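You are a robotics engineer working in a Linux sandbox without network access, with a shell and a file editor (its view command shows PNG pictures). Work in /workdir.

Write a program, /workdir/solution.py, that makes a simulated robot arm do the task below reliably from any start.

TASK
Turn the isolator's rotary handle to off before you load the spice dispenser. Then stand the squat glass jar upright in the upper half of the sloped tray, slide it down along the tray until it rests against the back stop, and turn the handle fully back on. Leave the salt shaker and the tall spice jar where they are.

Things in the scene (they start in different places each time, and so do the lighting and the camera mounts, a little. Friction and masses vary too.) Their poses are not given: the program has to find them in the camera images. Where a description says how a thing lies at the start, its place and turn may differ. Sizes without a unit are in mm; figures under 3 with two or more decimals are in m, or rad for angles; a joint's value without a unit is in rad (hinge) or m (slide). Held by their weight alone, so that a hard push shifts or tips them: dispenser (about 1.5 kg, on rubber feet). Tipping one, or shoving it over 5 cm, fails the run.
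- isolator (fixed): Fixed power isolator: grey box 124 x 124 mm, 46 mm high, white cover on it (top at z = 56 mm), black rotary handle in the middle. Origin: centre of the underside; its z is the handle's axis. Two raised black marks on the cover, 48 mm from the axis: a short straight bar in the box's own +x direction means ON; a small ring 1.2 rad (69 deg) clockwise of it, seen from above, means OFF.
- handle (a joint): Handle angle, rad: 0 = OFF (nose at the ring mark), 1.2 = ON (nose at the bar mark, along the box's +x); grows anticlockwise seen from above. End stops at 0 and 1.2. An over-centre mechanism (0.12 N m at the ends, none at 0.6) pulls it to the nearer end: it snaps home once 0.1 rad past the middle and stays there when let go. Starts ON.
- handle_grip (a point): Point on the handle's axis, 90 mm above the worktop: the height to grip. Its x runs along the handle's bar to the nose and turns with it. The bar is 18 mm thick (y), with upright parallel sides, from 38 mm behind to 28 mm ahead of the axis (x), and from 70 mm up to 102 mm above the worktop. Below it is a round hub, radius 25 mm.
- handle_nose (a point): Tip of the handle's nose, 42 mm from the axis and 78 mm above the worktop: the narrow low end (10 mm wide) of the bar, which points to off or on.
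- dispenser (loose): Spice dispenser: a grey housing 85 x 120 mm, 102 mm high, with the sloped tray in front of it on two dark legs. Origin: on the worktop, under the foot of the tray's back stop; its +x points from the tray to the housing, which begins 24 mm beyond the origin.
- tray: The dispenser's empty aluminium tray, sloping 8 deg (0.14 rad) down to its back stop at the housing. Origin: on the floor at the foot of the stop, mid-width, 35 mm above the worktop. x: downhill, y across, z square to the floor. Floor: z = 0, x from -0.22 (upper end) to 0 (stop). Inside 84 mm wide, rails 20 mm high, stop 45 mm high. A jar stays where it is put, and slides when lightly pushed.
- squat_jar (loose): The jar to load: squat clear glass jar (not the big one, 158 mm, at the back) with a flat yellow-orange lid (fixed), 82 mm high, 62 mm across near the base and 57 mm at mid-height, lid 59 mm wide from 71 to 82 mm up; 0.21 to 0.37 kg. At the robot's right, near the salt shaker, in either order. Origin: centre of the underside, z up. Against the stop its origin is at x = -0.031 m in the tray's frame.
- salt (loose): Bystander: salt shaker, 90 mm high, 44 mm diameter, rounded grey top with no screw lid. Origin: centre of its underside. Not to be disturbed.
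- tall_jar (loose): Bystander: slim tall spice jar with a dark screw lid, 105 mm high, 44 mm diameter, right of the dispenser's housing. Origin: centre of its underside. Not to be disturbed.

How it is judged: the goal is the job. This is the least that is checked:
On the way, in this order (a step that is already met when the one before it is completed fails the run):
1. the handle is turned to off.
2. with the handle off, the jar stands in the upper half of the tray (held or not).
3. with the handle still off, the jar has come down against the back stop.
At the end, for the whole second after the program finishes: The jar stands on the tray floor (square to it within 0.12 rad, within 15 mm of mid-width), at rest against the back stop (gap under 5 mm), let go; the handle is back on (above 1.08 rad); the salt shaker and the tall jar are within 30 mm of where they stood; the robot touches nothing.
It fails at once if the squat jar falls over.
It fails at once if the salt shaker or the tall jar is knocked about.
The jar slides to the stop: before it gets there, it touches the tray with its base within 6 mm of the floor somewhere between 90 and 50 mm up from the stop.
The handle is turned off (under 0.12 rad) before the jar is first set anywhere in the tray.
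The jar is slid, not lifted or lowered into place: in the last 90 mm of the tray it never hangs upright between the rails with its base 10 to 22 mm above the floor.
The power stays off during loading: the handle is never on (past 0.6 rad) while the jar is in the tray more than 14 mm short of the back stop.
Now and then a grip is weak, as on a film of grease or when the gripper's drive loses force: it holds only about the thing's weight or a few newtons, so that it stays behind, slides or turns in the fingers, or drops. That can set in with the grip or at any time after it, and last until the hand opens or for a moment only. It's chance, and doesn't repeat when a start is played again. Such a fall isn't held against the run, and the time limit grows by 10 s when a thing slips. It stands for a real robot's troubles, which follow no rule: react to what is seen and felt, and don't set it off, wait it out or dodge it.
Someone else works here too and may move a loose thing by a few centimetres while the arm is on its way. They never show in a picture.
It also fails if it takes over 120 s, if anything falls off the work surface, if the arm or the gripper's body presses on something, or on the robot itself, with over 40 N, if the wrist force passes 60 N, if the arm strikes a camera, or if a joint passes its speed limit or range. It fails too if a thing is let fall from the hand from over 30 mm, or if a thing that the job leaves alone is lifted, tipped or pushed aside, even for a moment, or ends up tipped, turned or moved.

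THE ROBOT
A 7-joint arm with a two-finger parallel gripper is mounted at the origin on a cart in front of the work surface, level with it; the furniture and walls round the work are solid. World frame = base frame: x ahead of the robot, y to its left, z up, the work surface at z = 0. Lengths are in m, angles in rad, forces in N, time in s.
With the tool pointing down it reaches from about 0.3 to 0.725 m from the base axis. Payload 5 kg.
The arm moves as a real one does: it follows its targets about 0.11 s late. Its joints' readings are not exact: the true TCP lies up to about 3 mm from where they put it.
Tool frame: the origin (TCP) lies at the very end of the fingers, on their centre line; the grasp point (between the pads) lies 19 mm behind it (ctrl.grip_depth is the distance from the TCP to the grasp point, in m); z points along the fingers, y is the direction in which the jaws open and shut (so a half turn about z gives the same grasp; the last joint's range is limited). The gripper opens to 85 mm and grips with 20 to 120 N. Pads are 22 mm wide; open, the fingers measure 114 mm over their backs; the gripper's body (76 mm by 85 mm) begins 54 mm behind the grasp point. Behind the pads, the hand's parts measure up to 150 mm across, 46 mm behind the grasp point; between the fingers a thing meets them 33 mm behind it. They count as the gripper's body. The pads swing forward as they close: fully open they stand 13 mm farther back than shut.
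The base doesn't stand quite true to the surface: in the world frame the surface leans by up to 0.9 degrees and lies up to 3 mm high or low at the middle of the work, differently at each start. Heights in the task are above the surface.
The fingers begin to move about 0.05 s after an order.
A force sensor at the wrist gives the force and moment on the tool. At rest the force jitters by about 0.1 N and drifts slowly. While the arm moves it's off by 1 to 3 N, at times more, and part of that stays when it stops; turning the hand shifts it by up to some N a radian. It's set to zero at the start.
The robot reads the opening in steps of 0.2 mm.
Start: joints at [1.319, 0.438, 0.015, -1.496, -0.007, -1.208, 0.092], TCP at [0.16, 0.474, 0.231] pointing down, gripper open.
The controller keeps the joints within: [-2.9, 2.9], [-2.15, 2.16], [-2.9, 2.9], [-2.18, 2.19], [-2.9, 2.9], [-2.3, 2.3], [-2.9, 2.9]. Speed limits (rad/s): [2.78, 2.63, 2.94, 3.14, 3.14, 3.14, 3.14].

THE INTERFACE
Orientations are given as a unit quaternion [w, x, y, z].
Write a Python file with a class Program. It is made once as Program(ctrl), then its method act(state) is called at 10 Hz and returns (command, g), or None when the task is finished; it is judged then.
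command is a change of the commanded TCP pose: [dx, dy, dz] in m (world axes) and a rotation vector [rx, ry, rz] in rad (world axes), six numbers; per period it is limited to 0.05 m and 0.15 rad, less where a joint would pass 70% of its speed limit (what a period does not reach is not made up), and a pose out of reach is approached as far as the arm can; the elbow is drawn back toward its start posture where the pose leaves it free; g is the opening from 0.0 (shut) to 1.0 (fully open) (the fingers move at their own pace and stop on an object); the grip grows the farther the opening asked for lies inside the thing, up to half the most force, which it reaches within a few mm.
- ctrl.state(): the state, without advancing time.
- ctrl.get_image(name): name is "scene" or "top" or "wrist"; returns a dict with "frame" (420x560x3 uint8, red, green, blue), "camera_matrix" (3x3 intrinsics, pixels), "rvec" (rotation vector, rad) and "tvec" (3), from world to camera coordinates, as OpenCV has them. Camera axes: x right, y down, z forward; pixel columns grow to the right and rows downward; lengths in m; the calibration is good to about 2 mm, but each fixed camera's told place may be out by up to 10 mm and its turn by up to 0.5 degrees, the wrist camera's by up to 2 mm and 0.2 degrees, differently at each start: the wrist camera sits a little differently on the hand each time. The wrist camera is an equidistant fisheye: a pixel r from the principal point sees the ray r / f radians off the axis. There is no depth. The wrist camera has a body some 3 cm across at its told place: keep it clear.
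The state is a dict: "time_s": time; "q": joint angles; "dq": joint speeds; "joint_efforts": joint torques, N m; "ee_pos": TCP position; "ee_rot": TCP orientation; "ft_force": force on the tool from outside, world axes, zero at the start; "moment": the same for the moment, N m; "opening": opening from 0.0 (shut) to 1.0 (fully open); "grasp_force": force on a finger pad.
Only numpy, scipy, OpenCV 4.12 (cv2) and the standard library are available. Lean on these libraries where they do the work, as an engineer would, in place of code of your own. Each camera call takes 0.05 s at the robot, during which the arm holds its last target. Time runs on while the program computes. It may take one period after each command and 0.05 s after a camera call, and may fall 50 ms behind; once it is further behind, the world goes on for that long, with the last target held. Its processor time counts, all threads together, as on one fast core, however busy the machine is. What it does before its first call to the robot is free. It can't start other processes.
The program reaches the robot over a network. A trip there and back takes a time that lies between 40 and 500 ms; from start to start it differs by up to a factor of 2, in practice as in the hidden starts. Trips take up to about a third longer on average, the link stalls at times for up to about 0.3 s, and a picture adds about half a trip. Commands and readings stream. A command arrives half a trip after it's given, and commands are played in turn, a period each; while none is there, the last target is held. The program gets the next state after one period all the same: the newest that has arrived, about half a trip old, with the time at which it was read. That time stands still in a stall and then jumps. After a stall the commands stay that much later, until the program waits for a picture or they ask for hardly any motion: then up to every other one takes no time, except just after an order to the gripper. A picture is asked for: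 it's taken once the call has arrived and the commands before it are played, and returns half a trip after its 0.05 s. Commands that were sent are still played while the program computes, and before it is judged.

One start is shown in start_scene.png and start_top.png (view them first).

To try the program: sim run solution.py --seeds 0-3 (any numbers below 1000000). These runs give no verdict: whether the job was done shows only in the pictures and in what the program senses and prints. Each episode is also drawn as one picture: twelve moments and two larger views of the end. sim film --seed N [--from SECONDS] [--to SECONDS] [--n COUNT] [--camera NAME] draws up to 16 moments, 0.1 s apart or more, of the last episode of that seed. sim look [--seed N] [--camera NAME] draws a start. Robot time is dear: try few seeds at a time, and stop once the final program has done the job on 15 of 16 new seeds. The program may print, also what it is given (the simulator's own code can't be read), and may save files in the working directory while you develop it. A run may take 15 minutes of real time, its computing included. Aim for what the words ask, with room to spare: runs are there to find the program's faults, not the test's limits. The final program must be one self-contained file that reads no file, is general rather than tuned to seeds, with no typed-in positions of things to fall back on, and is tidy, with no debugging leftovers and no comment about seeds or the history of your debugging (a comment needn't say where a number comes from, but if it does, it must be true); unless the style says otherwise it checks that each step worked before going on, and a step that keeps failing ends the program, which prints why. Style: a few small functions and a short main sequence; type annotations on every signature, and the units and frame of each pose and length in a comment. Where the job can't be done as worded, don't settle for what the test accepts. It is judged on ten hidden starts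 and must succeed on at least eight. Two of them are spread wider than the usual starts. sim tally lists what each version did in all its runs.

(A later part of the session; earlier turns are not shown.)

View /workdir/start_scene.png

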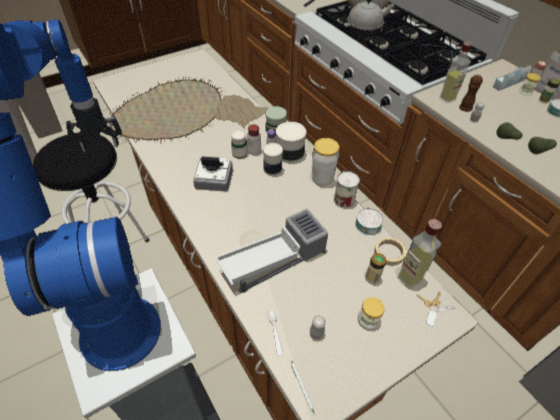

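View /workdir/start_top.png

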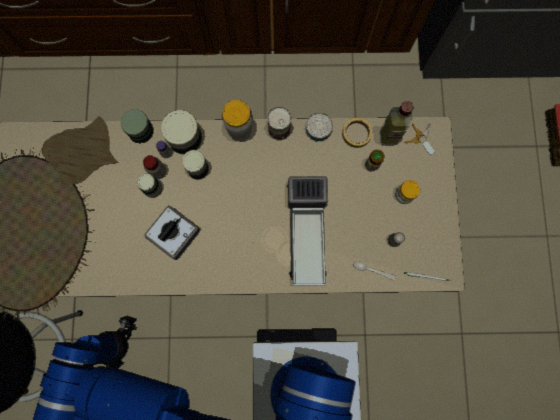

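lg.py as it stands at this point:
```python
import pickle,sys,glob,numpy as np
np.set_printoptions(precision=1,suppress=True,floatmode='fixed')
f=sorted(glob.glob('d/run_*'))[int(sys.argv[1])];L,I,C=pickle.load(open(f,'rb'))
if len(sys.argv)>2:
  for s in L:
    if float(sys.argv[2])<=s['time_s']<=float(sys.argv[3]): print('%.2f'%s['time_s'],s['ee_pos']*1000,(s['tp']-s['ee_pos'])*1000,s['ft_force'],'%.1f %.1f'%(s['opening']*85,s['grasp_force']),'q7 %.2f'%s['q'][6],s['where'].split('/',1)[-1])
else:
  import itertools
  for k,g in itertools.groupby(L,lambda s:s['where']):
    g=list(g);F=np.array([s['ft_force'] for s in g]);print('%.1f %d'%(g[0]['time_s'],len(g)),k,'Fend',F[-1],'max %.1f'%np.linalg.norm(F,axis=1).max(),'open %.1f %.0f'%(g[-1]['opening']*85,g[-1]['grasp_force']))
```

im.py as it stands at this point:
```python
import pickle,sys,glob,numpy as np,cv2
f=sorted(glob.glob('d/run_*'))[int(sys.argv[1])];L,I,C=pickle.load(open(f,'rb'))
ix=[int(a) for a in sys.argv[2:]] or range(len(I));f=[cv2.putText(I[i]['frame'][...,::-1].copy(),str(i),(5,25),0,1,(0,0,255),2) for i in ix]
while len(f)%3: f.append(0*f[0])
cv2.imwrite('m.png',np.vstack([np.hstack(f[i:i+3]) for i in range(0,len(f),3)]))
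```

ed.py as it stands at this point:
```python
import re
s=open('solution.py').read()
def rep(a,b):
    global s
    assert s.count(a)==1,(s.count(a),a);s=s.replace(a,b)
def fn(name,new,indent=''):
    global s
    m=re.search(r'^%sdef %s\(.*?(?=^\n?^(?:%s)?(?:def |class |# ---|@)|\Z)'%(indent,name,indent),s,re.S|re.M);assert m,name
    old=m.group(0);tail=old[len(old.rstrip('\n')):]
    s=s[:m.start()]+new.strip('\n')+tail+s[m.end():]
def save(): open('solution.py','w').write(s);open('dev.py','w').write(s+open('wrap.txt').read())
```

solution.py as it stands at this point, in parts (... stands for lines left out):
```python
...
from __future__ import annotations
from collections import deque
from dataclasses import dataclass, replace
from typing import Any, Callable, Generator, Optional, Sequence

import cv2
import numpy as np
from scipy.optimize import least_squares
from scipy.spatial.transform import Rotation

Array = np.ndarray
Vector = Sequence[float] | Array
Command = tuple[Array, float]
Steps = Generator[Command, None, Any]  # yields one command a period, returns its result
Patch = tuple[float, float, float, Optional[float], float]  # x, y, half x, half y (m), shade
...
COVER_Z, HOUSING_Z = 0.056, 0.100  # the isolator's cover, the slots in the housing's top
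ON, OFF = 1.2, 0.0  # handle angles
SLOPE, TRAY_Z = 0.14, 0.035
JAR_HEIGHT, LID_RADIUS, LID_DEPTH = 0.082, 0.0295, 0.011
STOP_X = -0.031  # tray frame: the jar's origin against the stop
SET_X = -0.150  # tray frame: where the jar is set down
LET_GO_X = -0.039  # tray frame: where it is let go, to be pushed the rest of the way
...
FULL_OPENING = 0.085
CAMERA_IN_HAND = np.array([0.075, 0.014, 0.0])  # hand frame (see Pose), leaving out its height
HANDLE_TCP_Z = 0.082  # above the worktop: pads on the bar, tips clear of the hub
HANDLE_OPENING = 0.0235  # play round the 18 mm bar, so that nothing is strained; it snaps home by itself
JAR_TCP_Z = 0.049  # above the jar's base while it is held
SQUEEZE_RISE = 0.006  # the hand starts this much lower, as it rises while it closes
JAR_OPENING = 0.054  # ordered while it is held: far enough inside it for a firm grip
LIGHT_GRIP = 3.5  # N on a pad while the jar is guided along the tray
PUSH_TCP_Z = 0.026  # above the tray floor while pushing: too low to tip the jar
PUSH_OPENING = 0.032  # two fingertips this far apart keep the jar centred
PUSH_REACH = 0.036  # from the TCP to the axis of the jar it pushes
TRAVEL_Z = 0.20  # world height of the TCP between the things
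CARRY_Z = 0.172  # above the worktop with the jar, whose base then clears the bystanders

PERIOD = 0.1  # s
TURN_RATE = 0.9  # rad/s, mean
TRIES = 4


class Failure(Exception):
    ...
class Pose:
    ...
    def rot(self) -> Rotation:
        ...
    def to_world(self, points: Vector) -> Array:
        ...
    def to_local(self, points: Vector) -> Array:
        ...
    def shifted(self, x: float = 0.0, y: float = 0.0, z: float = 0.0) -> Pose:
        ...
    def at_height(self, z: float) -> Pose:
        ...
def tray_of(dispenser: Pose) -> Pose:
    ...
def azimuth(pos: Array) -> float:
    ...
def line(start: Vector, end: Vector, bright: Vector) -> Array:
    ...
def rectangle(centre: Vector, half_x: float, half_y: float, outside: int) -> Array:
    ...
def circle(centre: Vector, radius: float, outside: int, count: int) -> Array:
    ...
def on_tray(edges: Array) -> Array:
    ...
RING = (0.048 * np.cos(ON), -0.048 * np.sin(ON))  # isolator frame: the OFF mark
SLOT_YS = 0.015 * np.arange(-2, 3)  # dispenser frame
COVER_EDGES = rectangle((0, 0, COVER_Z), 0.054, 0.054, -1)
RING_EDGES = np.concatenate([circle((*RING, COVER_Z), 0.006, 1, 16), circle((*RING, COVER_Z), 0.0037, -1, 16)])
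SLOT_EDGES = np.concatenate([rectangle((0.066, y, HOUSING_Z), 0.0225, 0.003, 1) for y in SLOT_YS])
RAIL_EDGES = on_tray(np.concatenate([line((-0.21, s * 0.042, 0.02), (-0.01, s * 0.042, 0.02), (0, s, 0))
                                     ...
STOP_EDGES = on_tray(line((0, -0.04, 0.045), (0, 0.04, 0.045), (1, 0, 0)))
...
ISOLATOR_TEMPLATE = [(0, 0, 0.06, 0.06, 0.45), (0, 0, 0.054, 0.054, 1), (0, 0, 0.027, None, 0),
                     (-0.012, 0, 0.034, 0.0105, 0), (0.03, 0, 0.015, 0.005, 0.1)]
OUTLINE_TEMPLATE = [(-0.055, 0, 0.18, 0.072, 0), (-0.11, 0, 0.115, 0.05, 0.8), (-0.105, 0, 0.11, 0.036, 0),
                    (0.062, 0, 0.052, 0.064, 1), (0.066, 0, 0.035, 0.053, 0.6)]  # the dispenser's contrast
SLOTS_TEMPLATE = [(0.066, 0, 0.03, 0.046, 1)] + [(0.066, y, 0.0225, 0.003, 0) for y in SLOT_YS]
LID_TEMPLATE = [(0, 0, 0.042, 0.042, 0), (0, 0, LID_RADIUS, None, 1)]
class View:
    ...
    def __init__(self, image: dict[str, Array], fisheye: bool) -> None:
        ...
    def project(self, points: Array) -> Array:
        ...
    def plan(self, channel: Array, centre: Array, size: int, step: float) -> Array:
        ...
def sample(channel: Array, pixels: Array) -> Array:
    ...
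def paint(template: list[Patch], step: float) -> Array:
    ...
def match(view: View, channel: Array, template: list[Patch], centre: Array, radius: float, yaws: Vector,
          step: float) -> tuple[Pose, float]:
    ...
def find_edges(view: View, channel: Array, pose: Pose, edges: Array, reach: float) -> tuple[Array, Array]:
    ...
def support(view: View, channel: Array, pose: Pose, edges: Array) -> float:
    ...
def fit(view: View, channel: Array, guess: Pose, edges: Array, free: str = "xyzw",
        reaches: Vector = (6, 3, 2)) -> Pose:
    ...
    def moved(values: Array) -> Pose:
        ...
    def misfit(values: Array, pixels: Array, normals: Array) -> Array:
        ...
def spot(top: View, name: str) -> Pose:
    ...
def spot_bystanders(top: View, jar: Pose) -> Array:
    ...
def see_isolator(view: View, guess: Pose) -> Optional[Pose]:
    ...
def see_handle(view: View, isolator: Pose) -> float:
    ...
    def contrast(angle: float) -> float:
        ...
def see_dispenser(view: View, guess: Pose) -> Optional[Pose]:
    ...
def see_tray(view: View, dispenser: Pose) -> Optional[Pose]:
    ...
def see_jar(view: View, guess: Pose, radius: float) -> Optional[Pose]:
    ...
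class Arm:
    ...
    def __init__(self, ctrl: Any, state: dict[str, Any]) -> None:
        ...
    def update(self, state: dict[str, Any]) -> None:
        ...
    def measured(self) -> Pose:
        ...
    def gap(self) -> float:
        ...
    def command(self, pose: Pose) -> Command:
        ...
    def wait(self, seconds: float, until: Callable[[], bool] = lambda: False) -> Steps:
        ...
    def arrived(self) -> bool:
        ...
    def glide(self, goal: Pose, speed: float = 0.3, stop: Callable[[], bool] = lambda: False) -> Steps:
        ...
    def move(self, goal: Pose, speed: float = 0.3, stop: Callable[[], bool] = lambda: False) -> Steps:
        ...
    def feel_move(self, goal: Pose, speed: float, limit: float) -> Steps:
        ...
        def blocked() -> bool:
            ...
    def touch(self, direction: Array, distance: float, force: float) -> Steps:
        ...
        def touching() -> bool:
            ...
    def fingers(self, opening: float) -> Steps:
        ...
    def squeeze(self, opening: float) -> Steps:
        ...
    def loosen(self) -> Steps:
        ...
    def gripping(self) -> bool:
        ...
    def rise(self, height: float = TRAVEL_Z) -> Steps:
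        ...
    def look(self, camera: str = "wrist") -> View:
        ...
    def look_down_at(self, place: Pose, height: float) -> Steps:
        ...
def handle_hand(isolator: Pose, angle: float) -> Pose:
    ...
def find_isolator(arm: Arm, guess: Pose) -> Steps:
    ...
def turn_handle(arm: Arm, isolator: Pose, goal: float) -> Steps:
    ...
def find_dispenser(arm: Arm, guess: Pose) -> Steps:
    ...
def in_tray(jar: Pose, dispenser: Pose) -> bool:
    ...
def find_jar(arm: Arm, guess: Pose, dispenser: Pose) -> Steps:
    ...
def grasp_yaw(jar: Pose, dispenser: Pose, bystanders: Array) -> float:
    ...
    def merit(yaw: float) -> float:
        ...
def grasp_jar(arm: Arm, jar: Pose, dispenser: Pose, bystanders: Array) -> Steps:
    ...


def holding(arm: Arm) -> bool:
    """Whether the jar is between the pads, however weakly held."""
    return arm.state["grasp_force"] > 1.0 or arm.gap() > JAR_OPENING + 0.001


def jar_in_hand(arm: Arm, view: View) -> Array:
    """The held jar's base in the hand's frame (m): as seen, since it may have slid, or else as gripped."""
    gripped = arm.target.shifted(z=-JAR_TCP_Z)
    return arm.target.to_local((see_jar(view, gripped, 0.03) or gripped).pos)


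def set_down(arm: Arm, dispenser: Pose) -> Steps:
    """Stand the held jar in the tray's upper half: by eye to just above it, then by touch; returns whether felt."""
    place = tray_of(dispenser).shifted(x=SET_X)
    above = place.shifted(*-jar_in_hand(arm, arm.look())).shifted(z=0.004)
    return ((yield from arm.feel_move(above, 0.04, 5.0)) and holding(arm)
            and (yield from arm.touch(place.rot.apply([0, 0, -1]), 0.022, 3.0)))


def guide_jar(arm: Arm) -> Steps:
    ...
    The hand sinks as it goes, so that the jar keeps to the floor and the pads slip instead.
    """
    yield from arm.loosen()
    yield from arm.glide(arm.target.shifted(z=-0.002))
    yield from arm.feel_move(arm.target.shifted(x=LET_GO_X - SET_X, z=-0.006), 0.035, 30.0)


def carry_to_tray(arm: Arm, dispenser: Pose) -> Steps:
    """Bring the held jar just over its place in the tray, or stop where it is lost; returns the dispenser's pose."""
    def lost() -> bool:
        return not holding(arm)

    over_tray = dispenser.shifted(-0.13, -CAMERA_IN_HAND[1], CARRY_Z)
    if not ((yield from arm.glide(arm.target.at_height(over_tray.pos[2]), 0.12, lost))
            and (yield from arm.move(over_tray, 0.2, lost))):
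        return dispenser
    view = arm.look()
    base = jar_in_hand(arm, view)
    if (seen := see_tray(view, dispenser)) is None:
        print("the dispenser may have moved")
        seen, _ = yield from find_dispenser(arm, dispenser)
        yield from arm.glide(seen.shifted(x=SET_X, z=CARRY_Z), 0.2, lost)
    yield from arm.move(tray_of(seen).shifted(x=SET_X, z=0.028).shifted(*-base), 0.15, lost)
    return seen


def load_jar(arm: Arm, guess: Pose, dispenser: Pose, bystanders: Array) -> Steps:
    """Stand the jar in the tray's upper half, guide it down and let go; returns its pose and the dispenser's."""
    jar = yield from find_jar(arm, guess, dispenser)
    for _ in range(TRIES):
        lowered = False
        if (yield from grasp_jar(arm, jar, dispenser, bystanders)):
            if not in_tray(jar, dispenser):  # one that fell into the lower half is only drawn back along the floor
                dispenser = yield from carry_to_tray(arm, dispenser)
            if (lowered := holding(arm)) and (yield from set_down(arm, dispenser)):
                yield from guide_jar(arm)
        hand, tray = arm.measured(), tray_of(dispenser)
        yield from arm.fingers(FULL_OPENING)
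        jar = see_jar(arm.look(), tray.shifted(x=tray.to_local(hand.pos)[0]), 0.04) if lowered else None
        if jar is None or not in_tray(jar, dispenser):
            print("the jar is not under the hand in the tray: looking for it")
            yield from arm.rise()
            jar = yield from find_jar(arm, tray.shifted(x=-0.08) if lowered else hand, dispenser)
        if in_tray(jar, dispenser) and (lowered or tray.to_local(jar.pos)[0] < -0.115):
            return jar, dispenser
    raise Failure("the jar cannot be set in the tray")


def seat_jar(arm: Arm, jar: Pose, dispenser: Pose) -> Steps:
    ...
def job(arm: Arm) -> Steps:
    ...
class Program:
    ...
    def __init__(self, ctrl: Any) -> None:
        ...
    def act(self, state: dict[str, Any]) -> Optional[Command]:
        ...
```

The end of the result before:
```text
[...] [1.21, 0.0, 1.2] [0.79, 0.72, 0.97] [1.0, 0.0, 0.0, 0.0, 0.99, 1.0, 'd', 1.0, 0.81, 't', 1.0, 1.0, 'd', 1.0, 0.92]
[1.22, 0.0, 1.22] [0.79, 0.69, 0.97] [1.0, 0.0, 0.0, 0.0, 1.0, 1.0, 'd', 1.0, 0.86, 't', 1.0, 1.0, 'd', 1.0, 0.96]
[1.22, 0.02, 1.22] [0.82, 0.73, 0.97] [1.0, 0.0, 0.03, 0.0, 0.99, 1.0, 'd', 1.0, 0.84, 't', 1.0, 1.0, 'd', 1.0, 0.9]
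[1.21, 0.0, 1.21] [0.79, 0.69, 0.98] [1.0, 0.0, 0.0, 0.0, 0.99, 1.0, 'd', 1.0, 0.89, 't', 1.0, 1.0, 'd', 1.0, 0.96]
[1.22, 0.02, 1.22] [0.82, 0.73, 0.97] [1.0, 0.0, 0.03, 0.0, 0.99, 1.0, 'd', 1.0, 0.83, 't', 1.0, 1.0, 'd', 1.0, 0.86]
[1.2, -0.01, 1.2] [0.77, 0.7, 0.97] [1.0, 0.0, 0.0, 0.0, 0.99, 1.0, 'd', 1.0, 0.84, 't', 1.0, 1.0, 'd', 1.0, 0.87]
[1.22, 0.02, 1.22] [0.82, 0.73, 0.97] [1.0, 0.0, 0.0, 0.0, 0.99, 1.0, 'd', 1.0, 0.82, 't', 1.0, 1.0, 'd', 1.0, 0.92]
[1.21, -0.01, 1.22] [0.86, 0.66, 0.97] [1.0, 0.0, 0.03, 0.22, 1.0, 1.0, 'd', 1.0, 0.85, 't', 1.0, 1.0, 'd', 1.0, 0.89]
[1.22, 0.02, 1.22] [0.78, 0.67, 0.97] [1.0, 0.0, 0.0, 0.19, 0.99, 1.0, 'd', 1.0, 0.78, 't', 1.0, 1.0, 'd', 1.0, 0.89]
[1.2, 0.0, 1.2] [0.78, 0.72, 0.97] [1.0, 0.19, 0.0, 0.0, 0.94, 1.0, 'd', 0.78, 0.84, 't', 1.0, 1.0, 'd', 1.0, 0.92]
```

```bash
cd /workdir; cat > tA.txt <<'E'
_Q=Program
class Program(_Q):
    n=0
    def act(s,st):
        r=super().act(st)
        if r is not None and s.n<5 and (s.n or ('carry_to_tray' in LOG[-1]['where'] and COND(st,s))):
            s.n+=1;r=(r[0],0.0625/.085)
        return r
E
(cat dev.py tA.txt; echo "COND=lambda st,s: st['ee_pos'][1]>-.30") > tA.py
(cat dev.py tA.txt; echo "COND=lambda st,s: 'move/wait' in LOG[-1]['where']") > tB.py
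cat dev.py > tC.py; cat >> tC.py <<'E'
_lj=load_jar
def load_jar(arm,guess,d,b):
    jar,d=yield from _lj(arm,guess,replace(d.shifted(-.02,.025),yaw=d.yaw+.08),b)
    print('TEST second load, from the lower half')
    yield from arm.rise()
    return (yield from _lj(arm,jar,d,b))
E
(sim run tA.py --seeds 10; sim run tB.py --seeds 6; sim run tC.py --seeds 9) 2>&1 | grep -v -E "spot|grasp_yaw|in_hand"
```

```text
seed 10: ran (36.59 s, 0.59 s of it while the program computed)
  peaks (forces smoothed over 0.04 s; joint_speed as a share of its limit): {'wrist_N': 16.98, 'joint_speed': 0.41}
  printed:
      3.1 see_isolator #1 (array([0.4221, 0.1962, 0.0018]), 0.028) cpu 0.21
    /workdir/d/run_1799221484.767.pkl
    handle seen at 0.00 rad
      17.3 see_dispenser #3 (array([0.6505, 0.0068, 0.002 ]), -0.178) cpu 0.06
      20.2 see_jar #4 (array([ 0.4801, -0.3537, -0.0019]), -0.178) cpu 0.05
      20.2 see_jar #4 (array([ 0.4907, -0.3556, -0.0035]), 0.0) cpu 0.04
      22.7 see_jar #5 (array([ 0.4886, -0.3561, -0.0027]), -0.227) cpu 0.03
    the jar is not under the hand in the tray: looking for it
      32.6 see_jar #6 None cpu 0.06
      32.6 see_jar #6 None cpu 0.04
      34.7 see_jar #7 None cpu 0.22
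      34.7 see_jar #7 None cpu 0.05
    giving up: the jar is not to be seen standing upright
seed 10 drawn, picture: /workdir/pics/film_20_10.png
1 run
seed 6: ran (37.0 s, 0.65 s of it while the program computed)
  peaks (forces smoothed over 0.04 s; joint_speed as a share of its limit): {'wrist_N': 14.57, 'joint_speed': 0.48}
  printed:
      3.4 see_isolator #1 (array([0.4787, 0.3922, 0.0047]), -0.061) cpu 0.20
    /workdir/d/run_1799221537.387.pkl
    handle seen at 0.00 rad
      17.3 see_dispenser #3 (array([0.6438, 0.0036, 0.0051]), -0.064) cpu 0.06
      19.9 see_jar #4 (array([ 0.4657, -0.1946,  0.002 ]), -0.064) cpu 0.04
      19.9 see_jar #4 (array([ 0.4766, -0.1953,  0.0005]), 0.0) cpu 0.04
      22.6 see_jar #5 (array([ 0.476 , -0.1959,  0.0026]), 0.111) cpu 0.02
      29.6 see_jar #6 None cpu 0.05
      29.6 see_tray #6 (array([0.6434, 0.0027, 0.0051]), -0.068) cpu 0.02
    the jar is not under the hand in the tray: looking for it
      32.9 see_jar #7 None cpu 0.06
      32.9 see_jar #7 None cpu 0.05
      35.0 see_jar #8 None cpu 0.19
      35.0 see_jar #8 None cpu 0.06
    giving up: the jar is not to be seen standing upright
seed 6 drawn, picture: /workdir/pics/film_21_6.png
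1 run
seed 9: ran (89.6 s, 0.58 s of it while the program computed)
  peaks (forces smoothed over 0.04 s; joint_speed as a share of its limit): {'wrist_N': 14.06, 'joint_speed': 0.47}; upsets: ['squat_jar was moved 22 mm at 20.1 s']
  printed:
      3.4 see_isolator #1 (array([ 0.5346,  0.381 , -0.004 ]), -0.515) cpu 0.22
    /workdir/d/run_1799221595.860.pkl
    handle seen at 0.00 rad
      16.3 see_dispenser #3 (array([0.6603, 0.104 , 0.0014]), -0.084) cpu 0.06
      19.0 see_jar #4 (array([ 0.5906, -0.3339,  0.0014]), -0.004) cpu 0.04
      19.0 see_jar #4 (array([ 0.6015, -0.3339, -0.0008]), 0.0) cpu 0.03
      21.5 see_jar #5 (array([ 0.5821, -0.3443,  0.0016]), -0.007) cpu 0.04
    the jar has moved
      23.6 see_jar #6 (array([ 0.5823, -0.3443,  0.0018]), -0.034) cpu 0.03
      31.7 see_jar #7 (array([0.5145, 0.1172, 0.1283]), -0.004) cpu 0.03
      31.7 see_tray #7 None cpu 0.03
    the dispenser may have moved
      33.3 see_dispenser #8 (array([0.6601, 0.1044, 0.0022]), -0.088) cpu 0.06
      35.8 see_jar #9 (array([0.5158, 0.1168, 0.0848]), -0.088) cpu 0.03
      47.1 see_jar #10 (array([0.6192, 0.1114, 0.0395]), -0.088) cpu 0.04
    TEST second load, from the lower half
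      50.5 see_jar #11 (array([0.62  , 0.1114, 0.0382]), -0.088) cpu 0.03
      53.3 see_jar #12 (array([0.6194, 0.1112, 0.0395]), -0.088) cpu 0.02
      57.2 see_jar #13 (array([0.623 , 0.1113, 0.0489]), -0.088) cpu 0.03
      68.2 see_jar #14 (array([0.6198, 0.108 , 0.0393]), -0.088) cpu 0.04
      77.2 see_dispenser #15 (array([0.6601, 0.104 , 0.0015]), -0.084) cpu 0.05
      77.2 see_jar #15 (array([0.6287, 0.1077, 0.0346]), -0.084) cpu 0.03
    jar seen 0.0 mm from the stop
    handle seen at 1.20 rad
    done
seed 9 drawn, picture: /workdir/pics/film_22_9.png
1 run
```

```bash
cd /workdir; sim film --seed 10 --from 28.4 --to 30.4 --n 16 --camera wrist; sim film --seed 6 --from 29.2 --to 31.2 --n 16 --camera wrist; python3 lg.py -3 28 30.3; python3 im.py -2 6 7 8
```

View /workdir/pics/film_20_10.png

View /workdir/m.png

```text
picture: /workdir/pics/part_2_10.png
picture: /workdir/pics/part_3_6.png
28.21 [ 489.4 -355.3  175.6] [ 6.4 83.5 -1.6] [ 0.8 -0.6 -2.1] 57.8 68.1 q7 -0.27 carry_to_tray/move/glide
28.29 [ 488.0 -351.0  175.5] [ 10.0 106.2  -1.4] [ 0.6  0.8 -2.5] 57.8 68.1 q7 -0.27 carry_to_tray/move/glide
28.37 [ 488.1 -344.5  174.9] [ 12.4 128.8  -0.8] [ 0.1 -0.3 -3.0] 57.8 68.2 q7 -0.26 carry_to_tray/move/glide
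28.52 [ 492.2 -322.2  173.7] [ 10.8 136.8   0.4] [ 2.0  0.3 -2.3] 57.8 68.2 q7 -0.24 carry_to_tray/move/glide
28.62 [ 493.3 -302.8  174.2] [ 12.3 148.1  -0.1] [ 1.2 -0.1 -2.7] 57.8 68.2 q7 -0.21 carry_to_tray/move/glide
28.71 [ 495.2 -282.2  174.7] [ 13.0 157.8  -0.7] [ 1.0  0.6 -2.9] 57.8 68.2 q7 -0.18 carry_to_tray/move/glide
28.82 [ 497.5 -254.3  174.9] [ 13.2 159.0  -0.9] [ 1.0 -0.2 -2.7] 57.8 68.2 q7 -0.14 carry_to_tray/move/glide
28.88 [ 498.8 -238.0  175.0] [ 14.1 169.7  -0.9] [ 1.3  0.6 -2.3] 57.8 68.2 q7 -0.12 carry_to_tray/move/glide
29.02 [ 502.4 -193.6  175.2] [ 12.6 149.6  -1.2] [ 1.8  0.5 -4.0] 57.8 68.2 q7 -0.05 carry_to_tray/move/glide
29.12 [ 504.9 -162.9  175.4] [ 11.9 139.7  -1.3] [ 1.6  0.9 -3.4] 59.2 9.7 q7 0.00 carry_to_tray/move/glide
29.15 [ 505.5 -155.2  175.5] [ 12.6 148.8  -1.4] [ 1.4  0.9 -0.5] 61.8 0.0 q7 0.02 carry_to_tray/move/glide
29.32 [ 509.7 -105.4  175.9] [  9.5 111.3  -1.8] [-0.0  0.8 -0.7] 62.4 0.0 q7 0.11 carry_to_tray/move/glide
29.38 [510.8 -89.1 176.0] [  9.0 102.6  -1.9] [ 0.3  1.0 -0.0] 62.4 0.0 q7 0.14 carry_to_tray/move/glide
29.52 [513.4 -51.3 176.0] [ 6.7 67.3 -2.0] [1.0 0.5 0.0] 62.4 0.0 q7 0.21 carry_to_tray/move/glide
29.62 [514.7 -31.7 176.1] [ 5.4 47.8 -2.0] [ 1.5  0.5 -0.4] 62.0 0.0 q7 0.24 carry_to_tray/move/wait
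29.73 [515.5 -12.5 176.1] [ 4.5 28.5 -2.0] [ 0.8  0.1 -0.6] 54.0 0.0 q7 0.28 fingers/wait
29.82 [515.9   2.3 175.9] [ 4.1 13.7 -1.9] [0.4 1.2 0.5] 54.0 0.0 q7 0.31 fingers/wait
29.92 [517.1  11.4 176.4] [ 2.9  4.6 -2.3] [ 0.2  1.2 -0.6] 54.0 0.0 q7 0.32 fingers/wait
30.02 [519.9  16.6 177.5] [ 0.1 -0.5 -3.5] [0.6 0.6 0.8] 54.0 0.0 q7 0.33 fingers/wait
30.08 [520.6  17.5 177.1] [-0.5 -1.4 -3.0] [ 0.8  0.6 -0.0] 54.0 0.0 q7 0.33 fingers/wait
30.23 [520.7  17.8 174.9] [-0.6 -1.7 -0.8] [ 0.9  0.2 -0.3] 69.2 0.0 q7 0.33 fingers/wait
30.30 [520.9  18.2 174.3] [-0.8 -2.2 -0.3] [ 0.9  0.6 -0.2] 79.2 0.0 q7 0.33 fingers/wait
```

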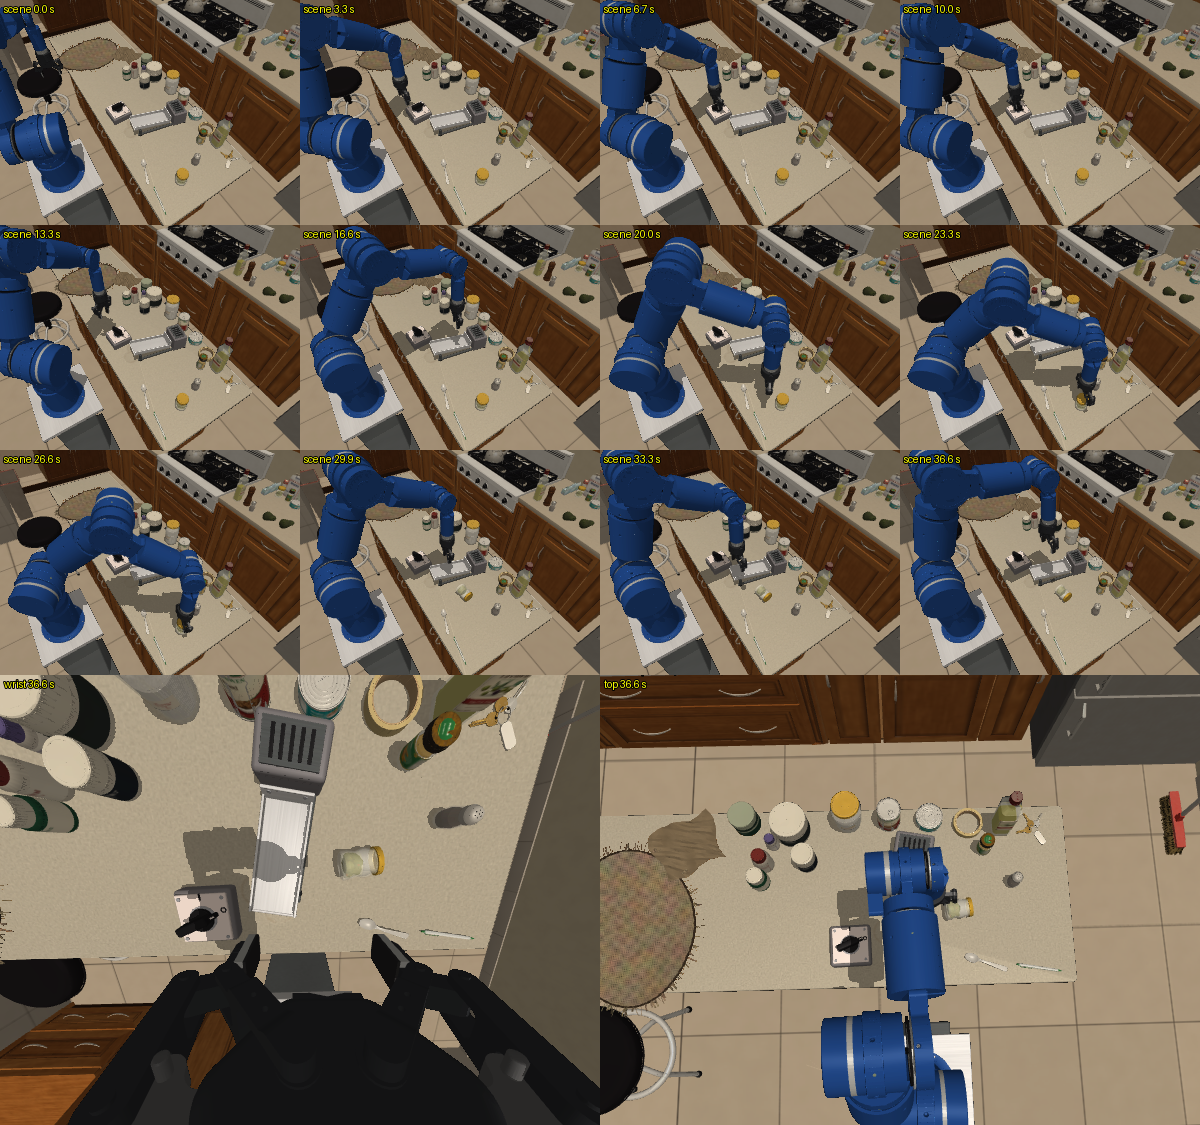

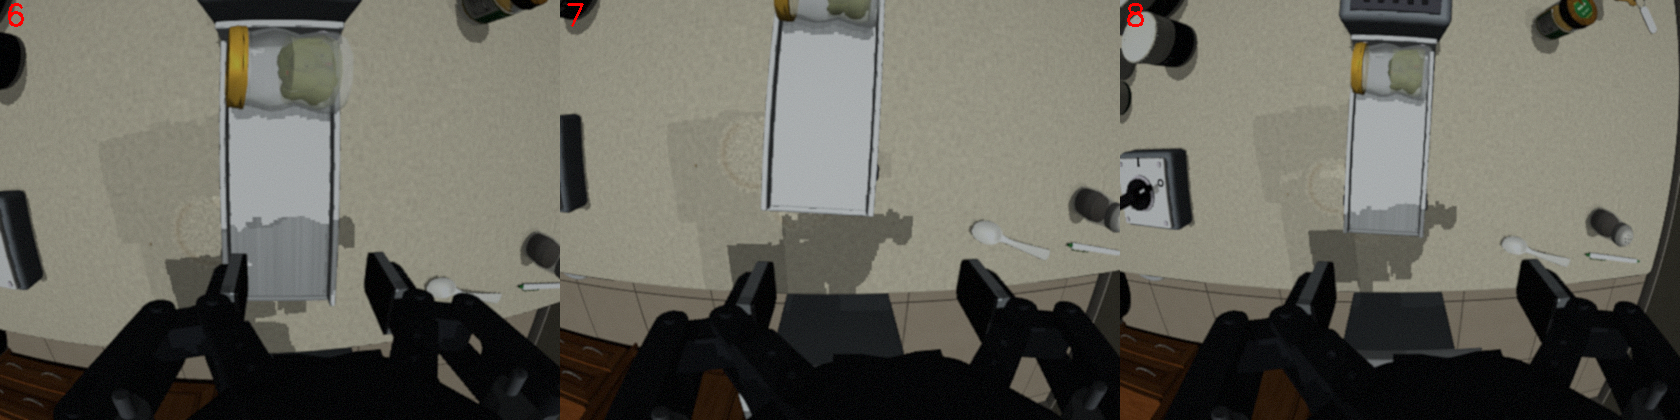

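```bash
cd /workdir; cat > e7.py <<'E'
from ed import *
import ed,re
ed.s=re.sub(r'STOP_EDGES = .*\n','',ed.s)
rep("CARRY_Z = 0.172  # above the worktop with the jar, whose base then clears the bystanders",
"""CARRY_LOW, CARRY_HIGH = 0.025, 0.123  # the jar's base above the worktop: on a clear way, and over bystanders
ENTRY_Z = 0.034  # its base above the tray floor as it crosses the rail""")
fn('see_tray','''
def see_rails(view: View, dispenser: Pose) -> bool:
    """Whether the rails ahead of the held jar still lie, within a few pixels, where they are expected."""
    rails = RAIL_EDGES[abs(RAIL_EDGES[:, 0, 0] + 0.07) < 0.035]
    return bool(find_edges(view, view.light, dispenser, rails, 5.0)[1].any(axis=1).mean() > 0.7)
''')
fn('grasp_yaw','''
def room(points: Array, dispenser: Pose, bystanders: Array) -> Array:
    """Level distance (m) from each world point to the nearest obstacle's axis; the dispenser counts as two rows."""
    outline = dispenser.to_world([(x, y, 0) for x in np.arange(-0.2, 0.1, 0.03) for y in (-0.03, 0.03)])
    return cdist(points[:, :2], np.vstack([bystanders, outline[:, :2]])).min(axis=1)


def grasp_yaw(jar: Pose, dispenser: Pose, bystanders: Array) -> float:
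    """The yaw (rad) nearest the tray's at which the open hand has room, or else the most room."""
    def merit(yaw: float) -> float:
        fingers = Pose(jar.pos, yaw).to_world([(0, y, 0) for y in (-0.06, -0.045, 0.045, 0.06)])
        return min(room(fingers, dispenser, bystanders).min(), 0.09) - 0.005 * abs(yaw - dispenser.yaw)

    return max(azimuth(jar.pos) + np.linspace(-1.6, 1.6, 33), key=merit)
''')
rep("from scipy.spatial.transform","from scipy.spatial.distance import cdist\nfrom scipy.spatial.transform")
rep("or arm.gap() > JAR_OPENING + 0.001","or JAR_OPENING + 0.001 < arm.gap() < 0.066")
fn('jar_in_hand','''
def jar_in_hand(arm: Arm, view: View) -> Array:
    """The held jar's base in the hand's frame (m): as seen, since it may have slid, or else as gripped."""
    gripped = arm.target.shifted(z=-JAR_TCP_Z)
    return arm.target.to_local((see_jar(view, gripped, 0.03) or gripped).pos)
''')
fn('set_down','''
def set_down(arm: Arm, place: Pose) -> Steps:
    """Stand the held jar at a place: by eye to just above it, then by touch; returns whether it was felt."""
    above = place.shifted(*-jar_in_hand(arm, arm.look())).shifted(z=0.004)
    return ((yield from arm.feel_move(above, 0.04, 5.0)) and holding(arm)
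            and (yield from arm.touch(place.rot.apply([0, 0, -1]), 0.022, 3.0)))
''')
fn('carry_to_tray','''
def carry(arm: Arm, path: list[Pose], base: Array) -> Steps:
    """Take the jar's base (hand frame, m) gently through some poses; returns False where the jar is lost."""
    for pose in path:
        travel = arm.move if pose is path[-1] else arm.glide
        if not (yield from travel(pose.shifted(*-base), 0.11, lambda: not holding(arm))):
            return False
    return True


def carry_to_tray(arm: Arm, dispenser: Pose, bystanders: Array) -> Steps:
    """Bring the jar just over its place in the tray, unless it is lost or put down; returns the dispenser's pose."""
    base, ground = np.array([0.0, 0.0, -JAR_TCP_Z]), dispenser.pos[2]
    start, beside = Pose(arm.target.pos, arm.target.yaw), dispenser.shifted(-0.1, -0.125)
    entry = tray_of(dispenser).shifted(x=SET_X, z=ENTRY_Z)
    if room(np.linspace(start.pos, beside.pos, 20), dispenser, bystanders).min() > 0.085:
        if not (yield from carry(arm, [pose.at_height(ground + CARRY_LOW) for pose in (start, beside)], base)):
            return dispenser
        base = jar_in_hand(arm, arm.look())
        if not arm.gripping() or base[2] < -JAR_TCP_Z - 0.012:
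            print("the grip is weak: putting the jar down to take it anew")
            yield from set_down(arm, beside)
            yield from arm.fingers(FULL_OPENING)
            return dispenser
        path = [replace(beside, pitch=SLOPE).at_height(entry.pos[2]), entry]
    else:
        path = [Pose(pose.pos, pose.yaw).at_height(ground + CARRY_HIGH) for pose in (start, entry)]
    if (yield from carry(arm, [*path, entry.shifted(z=-0.008)], base)) and not see_rails(arm.look(), dispenser):
        print("the dispenser may have moved")
        yield from arm.rise()
        dispenser, _ = yield from find_dispenser(arm, dispenser)
        entry = tray_of(dispenser).shifted(x=SET_X, z=ENTRY_Z)
        yield from carry(arm, [entry.at_height(ground + CARRY_HIGH), entry.shifted(z=-0.008)], base)
    return dispenser
''')
rep("carry_to_tray(arm, dispenser)\n","carry_to_tray(arm, dispenser, bystanders)\n")
rep("(yield from set_down(arm, dispenser)):","(yield from set_down(arm, tray_of(dispenser).shifted(x=SET_X))):")
save()
E
sed -i 's/see_tray/see_rails/' wrap.txt; python3 e7.py
sed -i "s/'carry_to_tray' in/'carry' in/" tA.txt
(cat dev.py tA.txt; echo "COND=lambda st,s: st['ee_pos'][1]>-.33") > tA.py
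(cat dev.py tA.txt; echo "COND=lambda st,s: s.arm.target.pitch>.13 and s.arm.target.pos[1]>.008") > tB.py
(sim run tA.py --seeds 10 & sim run tB.py --seeds 6 & sim run dev.py --seeds 12,13; wait) 2>&1 | grep -v -E "spot |grasp_yaw"
```

```text
seed 12: ran (65.67 s, 1.55 s of it while the program computed)
  peaks (forces smoothed over 0.04 s; joint_speed as a share of its limit): {'wrist_N': 14.96, 'joint_speed': 0.55}
  printed:
      4.2 see_isolator #1 (array([ 0.409 ,  0.3149, -0.001 ]), -0.289) cpu 0.22
      4.2 spot_bystanders #1 [[0.2565, -0.3812], [0.7812, -0.3672], [0.2048, -0.3648], [0.236, -0.3375], [0.6001, -0.3217], [0.2036, -0.321], [0.7826, -0.2105], [0.2376, -0.1741], [0.7719, -0.1542], [0.2193, -0.0366], [0.7951, 0.0788], [0.281, 0.096]] cpu 0.11
    /workdir/d/run_1799221824.358.pkl
    handle seen at 0.02 rad
      17.6 see_dispenser #3 (array([0.576 , 0.115 , 0.0044]), -0.166) cpu 0.06
      20.3 see_jar #4 (array([ 0.491 , -0.1904,  0.0024]), -0.166) cpu 0.03
      20.3 see_jar #4 (array([ 0.5019, -0.1923,  0.0001]), 0.0) cpu 0.03
      22.8 see_jar #5 (array([ 0.5006, -0.1924,  0.0016]), -0.166) cpu 0.03
      30.0 see_jar #6 (array([0.4601, 0.0085, 0.0312]), -0.166) cpu 0.03
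      30.0 jar_in_hand #6 [0.0033, 0.0008, -0.0472] cpu 0.03
      33.9 see_rails #7 True cpu 0.00
      33.9 see_jar #8 (array([0.4343, 0.1393, 0.0874]), -0.166) cpu 0.03
      33.9 jar_in_hand #8 [0.0042, 0.0013, -0.0458] cpu 0.03
      44.5 see_jar #9 (array([0.5352, 0.1226, 0.0425]), -0.166) cpu 0.04
      53.7 see_dispenser #10 (array([0.5761, 0.1151, 0.0042]), -0.165) cpu 0.07
      53.7 see_jar #10 (array([0.5444, 0.1219, 0.0368]), -0.165) cpu 0.02
    jar seen 0.7 mm from the stop
    handle seen at 1.19 rad
    done
seed 13: ran (72.01 s, 1.48 s of it while the program computed)
  peaks (forces smoothed over 0.04 s; joint_speed as a share of its limit): {'wrist_N': 12.17, 'joint_speed': 0.51}; upsets: ['squat_jar was moved 32 mm at 23.4 s']
  printed:
      4.6 see_isolator #1 (array([0.3741, 0.4643, 0.0042]), -0.066) cpu 0.21
      4.6 spot_bystanders #1 [[0.7995, -0.3692], [0.5989, -0.3243], [0.8048, -0.2877], [0.6944, -0.1972], [0.7916, -0.1787], [0.7414, 0.0383]] cpu 0.02
    /workdir/d/run_1799221824.751.pkl
    handle seen at 0.00 rad
      21.5 see_dispenser #3 (array([0.6643, 0.0887, 0.0033]), -0.122) cpu 0.05
      24.7 see_jar #4 (array([ 0.4919, -0.2862, -0.0005]), -0.122) cpu 0.03
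      24.7 see_jar #4 (array([ 0.5028, -0.2876, -0.0015]), 0.0) cpu 0.03
      27.3 see_jar #5 (array([ 0.5019, -0.2875, -0.0015]), -0.119) cpu 0.03
      35.1 see_jar #6 (array([ 0.5514, -0.0241,  0.0322]), -0.122) cpu 0.03
      35.1 jar_in_hand #6 [0.0017, -0.0007, -0.0451] cpu 0.03
      38.9 see_rails #7 True cpu 0.00
      38.9 see_jar #8 (array([0.5203, 0.1072, 0.0853]), -0.122) cpu 0.03
      38.9 jar_in_hand #8 [0.0014, 0.0002, -0.0448] cpu 0.03
      49.2 see_jar #9 (array([0.6237, 0.0956, 0.0414]), -0.122) cpu 0.03
      58.9 see_dispenser #10 (array([0.6643, 0.0889, 0.0033]), -0.122) cpu 0.05
      58.9 see_jar #10 (array([0.6327, 0.0916, 0.0348]), -0.122) cpu 0.03
    jar seen -0.2 mm from the stop
    handle seen at 1.20 rad
    done
seed 6: ran (79.94 s, 0.97 s of it while the program computed)
  peaks (forces smoothed over 0.04 s; joint_speed as a share of its limit): {'wrist_N': 14.67, 'joint_speed': 0.48}
  printed:
      3.6 see_isolator #1 (array([0.4787, 0.3922, 0.0048]), -0.061) cpu 0.22
      3.6 spot_bystanders #1 [[0.7735, -0.3634], [0.4228, -0.3288], [0.7735, -0.288], [0.7188, -0.2222], [0.7741, -0.2141], [0.7666, -0.1749], [0.1832, -0.081], [0.1833, 0.009]] cpu 0.10
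    /workdir/d/run_1799221822.680.pkl
    handle seen at 0.00 rad
      17.6 see_dispenser #3 (array([0.6438, 0.0036, 0.005 ]), -0.064) cpu 0.06
      20.1 see_jar #4 (array([ 0.4657, -0.1946,  0.002 ]), -0.064) cpu 0.03
      20.1 see_jar #4 (array([ 0.4766, -0.1953,  0.0002]), 0.0) cpu 0.03
      22.8 see_jar #5 (array([ 0.4759, -0.1959,  0.0025]), 0.111) cpu 0.02
      29.0 see_jar #6 (array([ 0.5389, -0.1143,  0.0365]), -0.064) cpu 0.04
      29.0 jar_in_hand #6 [0.0029, 0.0007, -0.0425] cpu 0.04
    the jar is not under the hand in the tray: looking for it
      35.9 see_jar #7 None cpu 0.05
      35.9 see_jar #7 None cpu 0.05
      38.0 see_jar #8 (array([0.6126, 0.0108, 0.043 ]), -0.064) cpu 0.20
      41.2 see_jar #9 (array([0.611 , 0.0101, 0.0412]), -0.064) cpu 0.02
      45.2 see_jar #10 (array([0.6164, 0.0105, 0.0539]), -0.064) cpu 0.04
      45.2 jar_in_hand #10 [0.0035, 0.0007, -0.0417] cpu 0.04
      57.6 see_jar #11 (array([0.6044, 0.0073, 0.0441]), -0.064) cpu 0.03
      67.1 see_dispenser #12 (array([0.6439, 0.0036, 0.0054]), -0.064) cpu 0.05
      67.1 see_jar #12 (array([0.612 , 0.0064, 0.0389]), -0.064) cpu 0.03
    jar seen 0.5 mm from the stop
    handle seen at 1.20 rad
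    done
seed 10: ran (81.33 s, 0.94 s of it while the program computed)
  peaks (forces smoothed over 0.04 s; joint_speed as a share of its limit): {'wrist_N': 17.53, 'joint_speed': 0.41}
  printed:
      3.6 see_isolator #1 (array([0.4221, 0.1962, 0.0018]), 0.028) cpu 0.23
      3.6 spot_bystanders #1 [[0.7727, -0.3643], [0.607, -0.3042], [0.7502, -0.2501], [0.7674, -0.1726], [0.7238, -0.0554]] cpu 0.03
    /workdir/d/run_1799221820.770.pkl
    handle seen at 0.00 rad
      16.9 see_dispenser #3 (array([0.6505, 0.0068, 0.0021]), -0.178) cpu 0.06
      19.9 see_jar #4 (array([ 0.48  , -0.3537, -0.002 ]), -0.178) cpu 0.03
      19.9 see_jar #4 (array([ 0.4907, -0.3556, -0.0036]), 0.0) cpu 0.03
      22.4 see_jar #5 (array([ 0.4886, -0.3562, -0.0024]), -0.227) cpu 0.03
      29.8 see_jar #6 (array([ 0.5407, -0.0979, -0.0008]), -0.178) cpu 0.04
      29.8 jar_in_hand #6 [0.0105, 0.0026, -0.0769] cpu 0.04
    the grip is weak: putting the jar down to take it anew
      29.8 see_jar #7 (array([ 0.5406, -0.0977, -0.0007]), -0.178) cpu 0.04
      29.8 jar_in_hand #7 [0.0104, 0.0027, -0.0768] cpu 0.04
    the jar is not under the hand in the tray: looking for it
      35.6 see_jar #8 (array([ 0.5279, -0.0936, -0.0013]), -0.178) cpu 0.03
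      35.6 see_jar #8 (array([ 0.5386, -0.0955, -0.0028]), 0.0) cpu 0.02
      39.4 see_jar #9 (array([ 0.5413, -0.0979, -0.    ]), -1.776) cpu 0.02
      45.9 see_jar #10 (array([ 0.5295, -0.0975,  0.0274]), -0.178) cpu 0.03
      45.9 jar_in_hand #10 [-0.0006, 0.001, -0.0487] cpu 0.03
      49.5 see_rails #11 True cpu 0.00
      49.5 see_jar #12 (array([0.5096, 0.0335, 0.0828]), -0.178) cpu 0.04
      49.5 jar_in_hand #12 [0.0011, 0.0024, -0.0494] cpu 0.04
      59.9 see_jar #13 (array([0.6108, 0.0151, 0.0402]), -0.178) cpu 0.03
      69.2 see_dispenser #14 (array([0.6505, 0.0068, 0.0021]), -0.178) cpu 0.06
      69.2 see_jar #14 (array([0.6192, 0.0143, 0.0338]), -0.178) cpu 0.03
    jar seen 0.3 mm from the stop
    handle seen at 1.20 rad
    done
seed 12 drawn, picture: /workdir/pics/film_26_12.png
seed 13 drawn, picture: /workdir/pics/film_26_13.png
2 run
seed 10 drawn, picture: /workdir/pics/film_23_10.png
1 run
seed 6 drawn, picture: /workdir/pics/film_24_6.png
1 run
```

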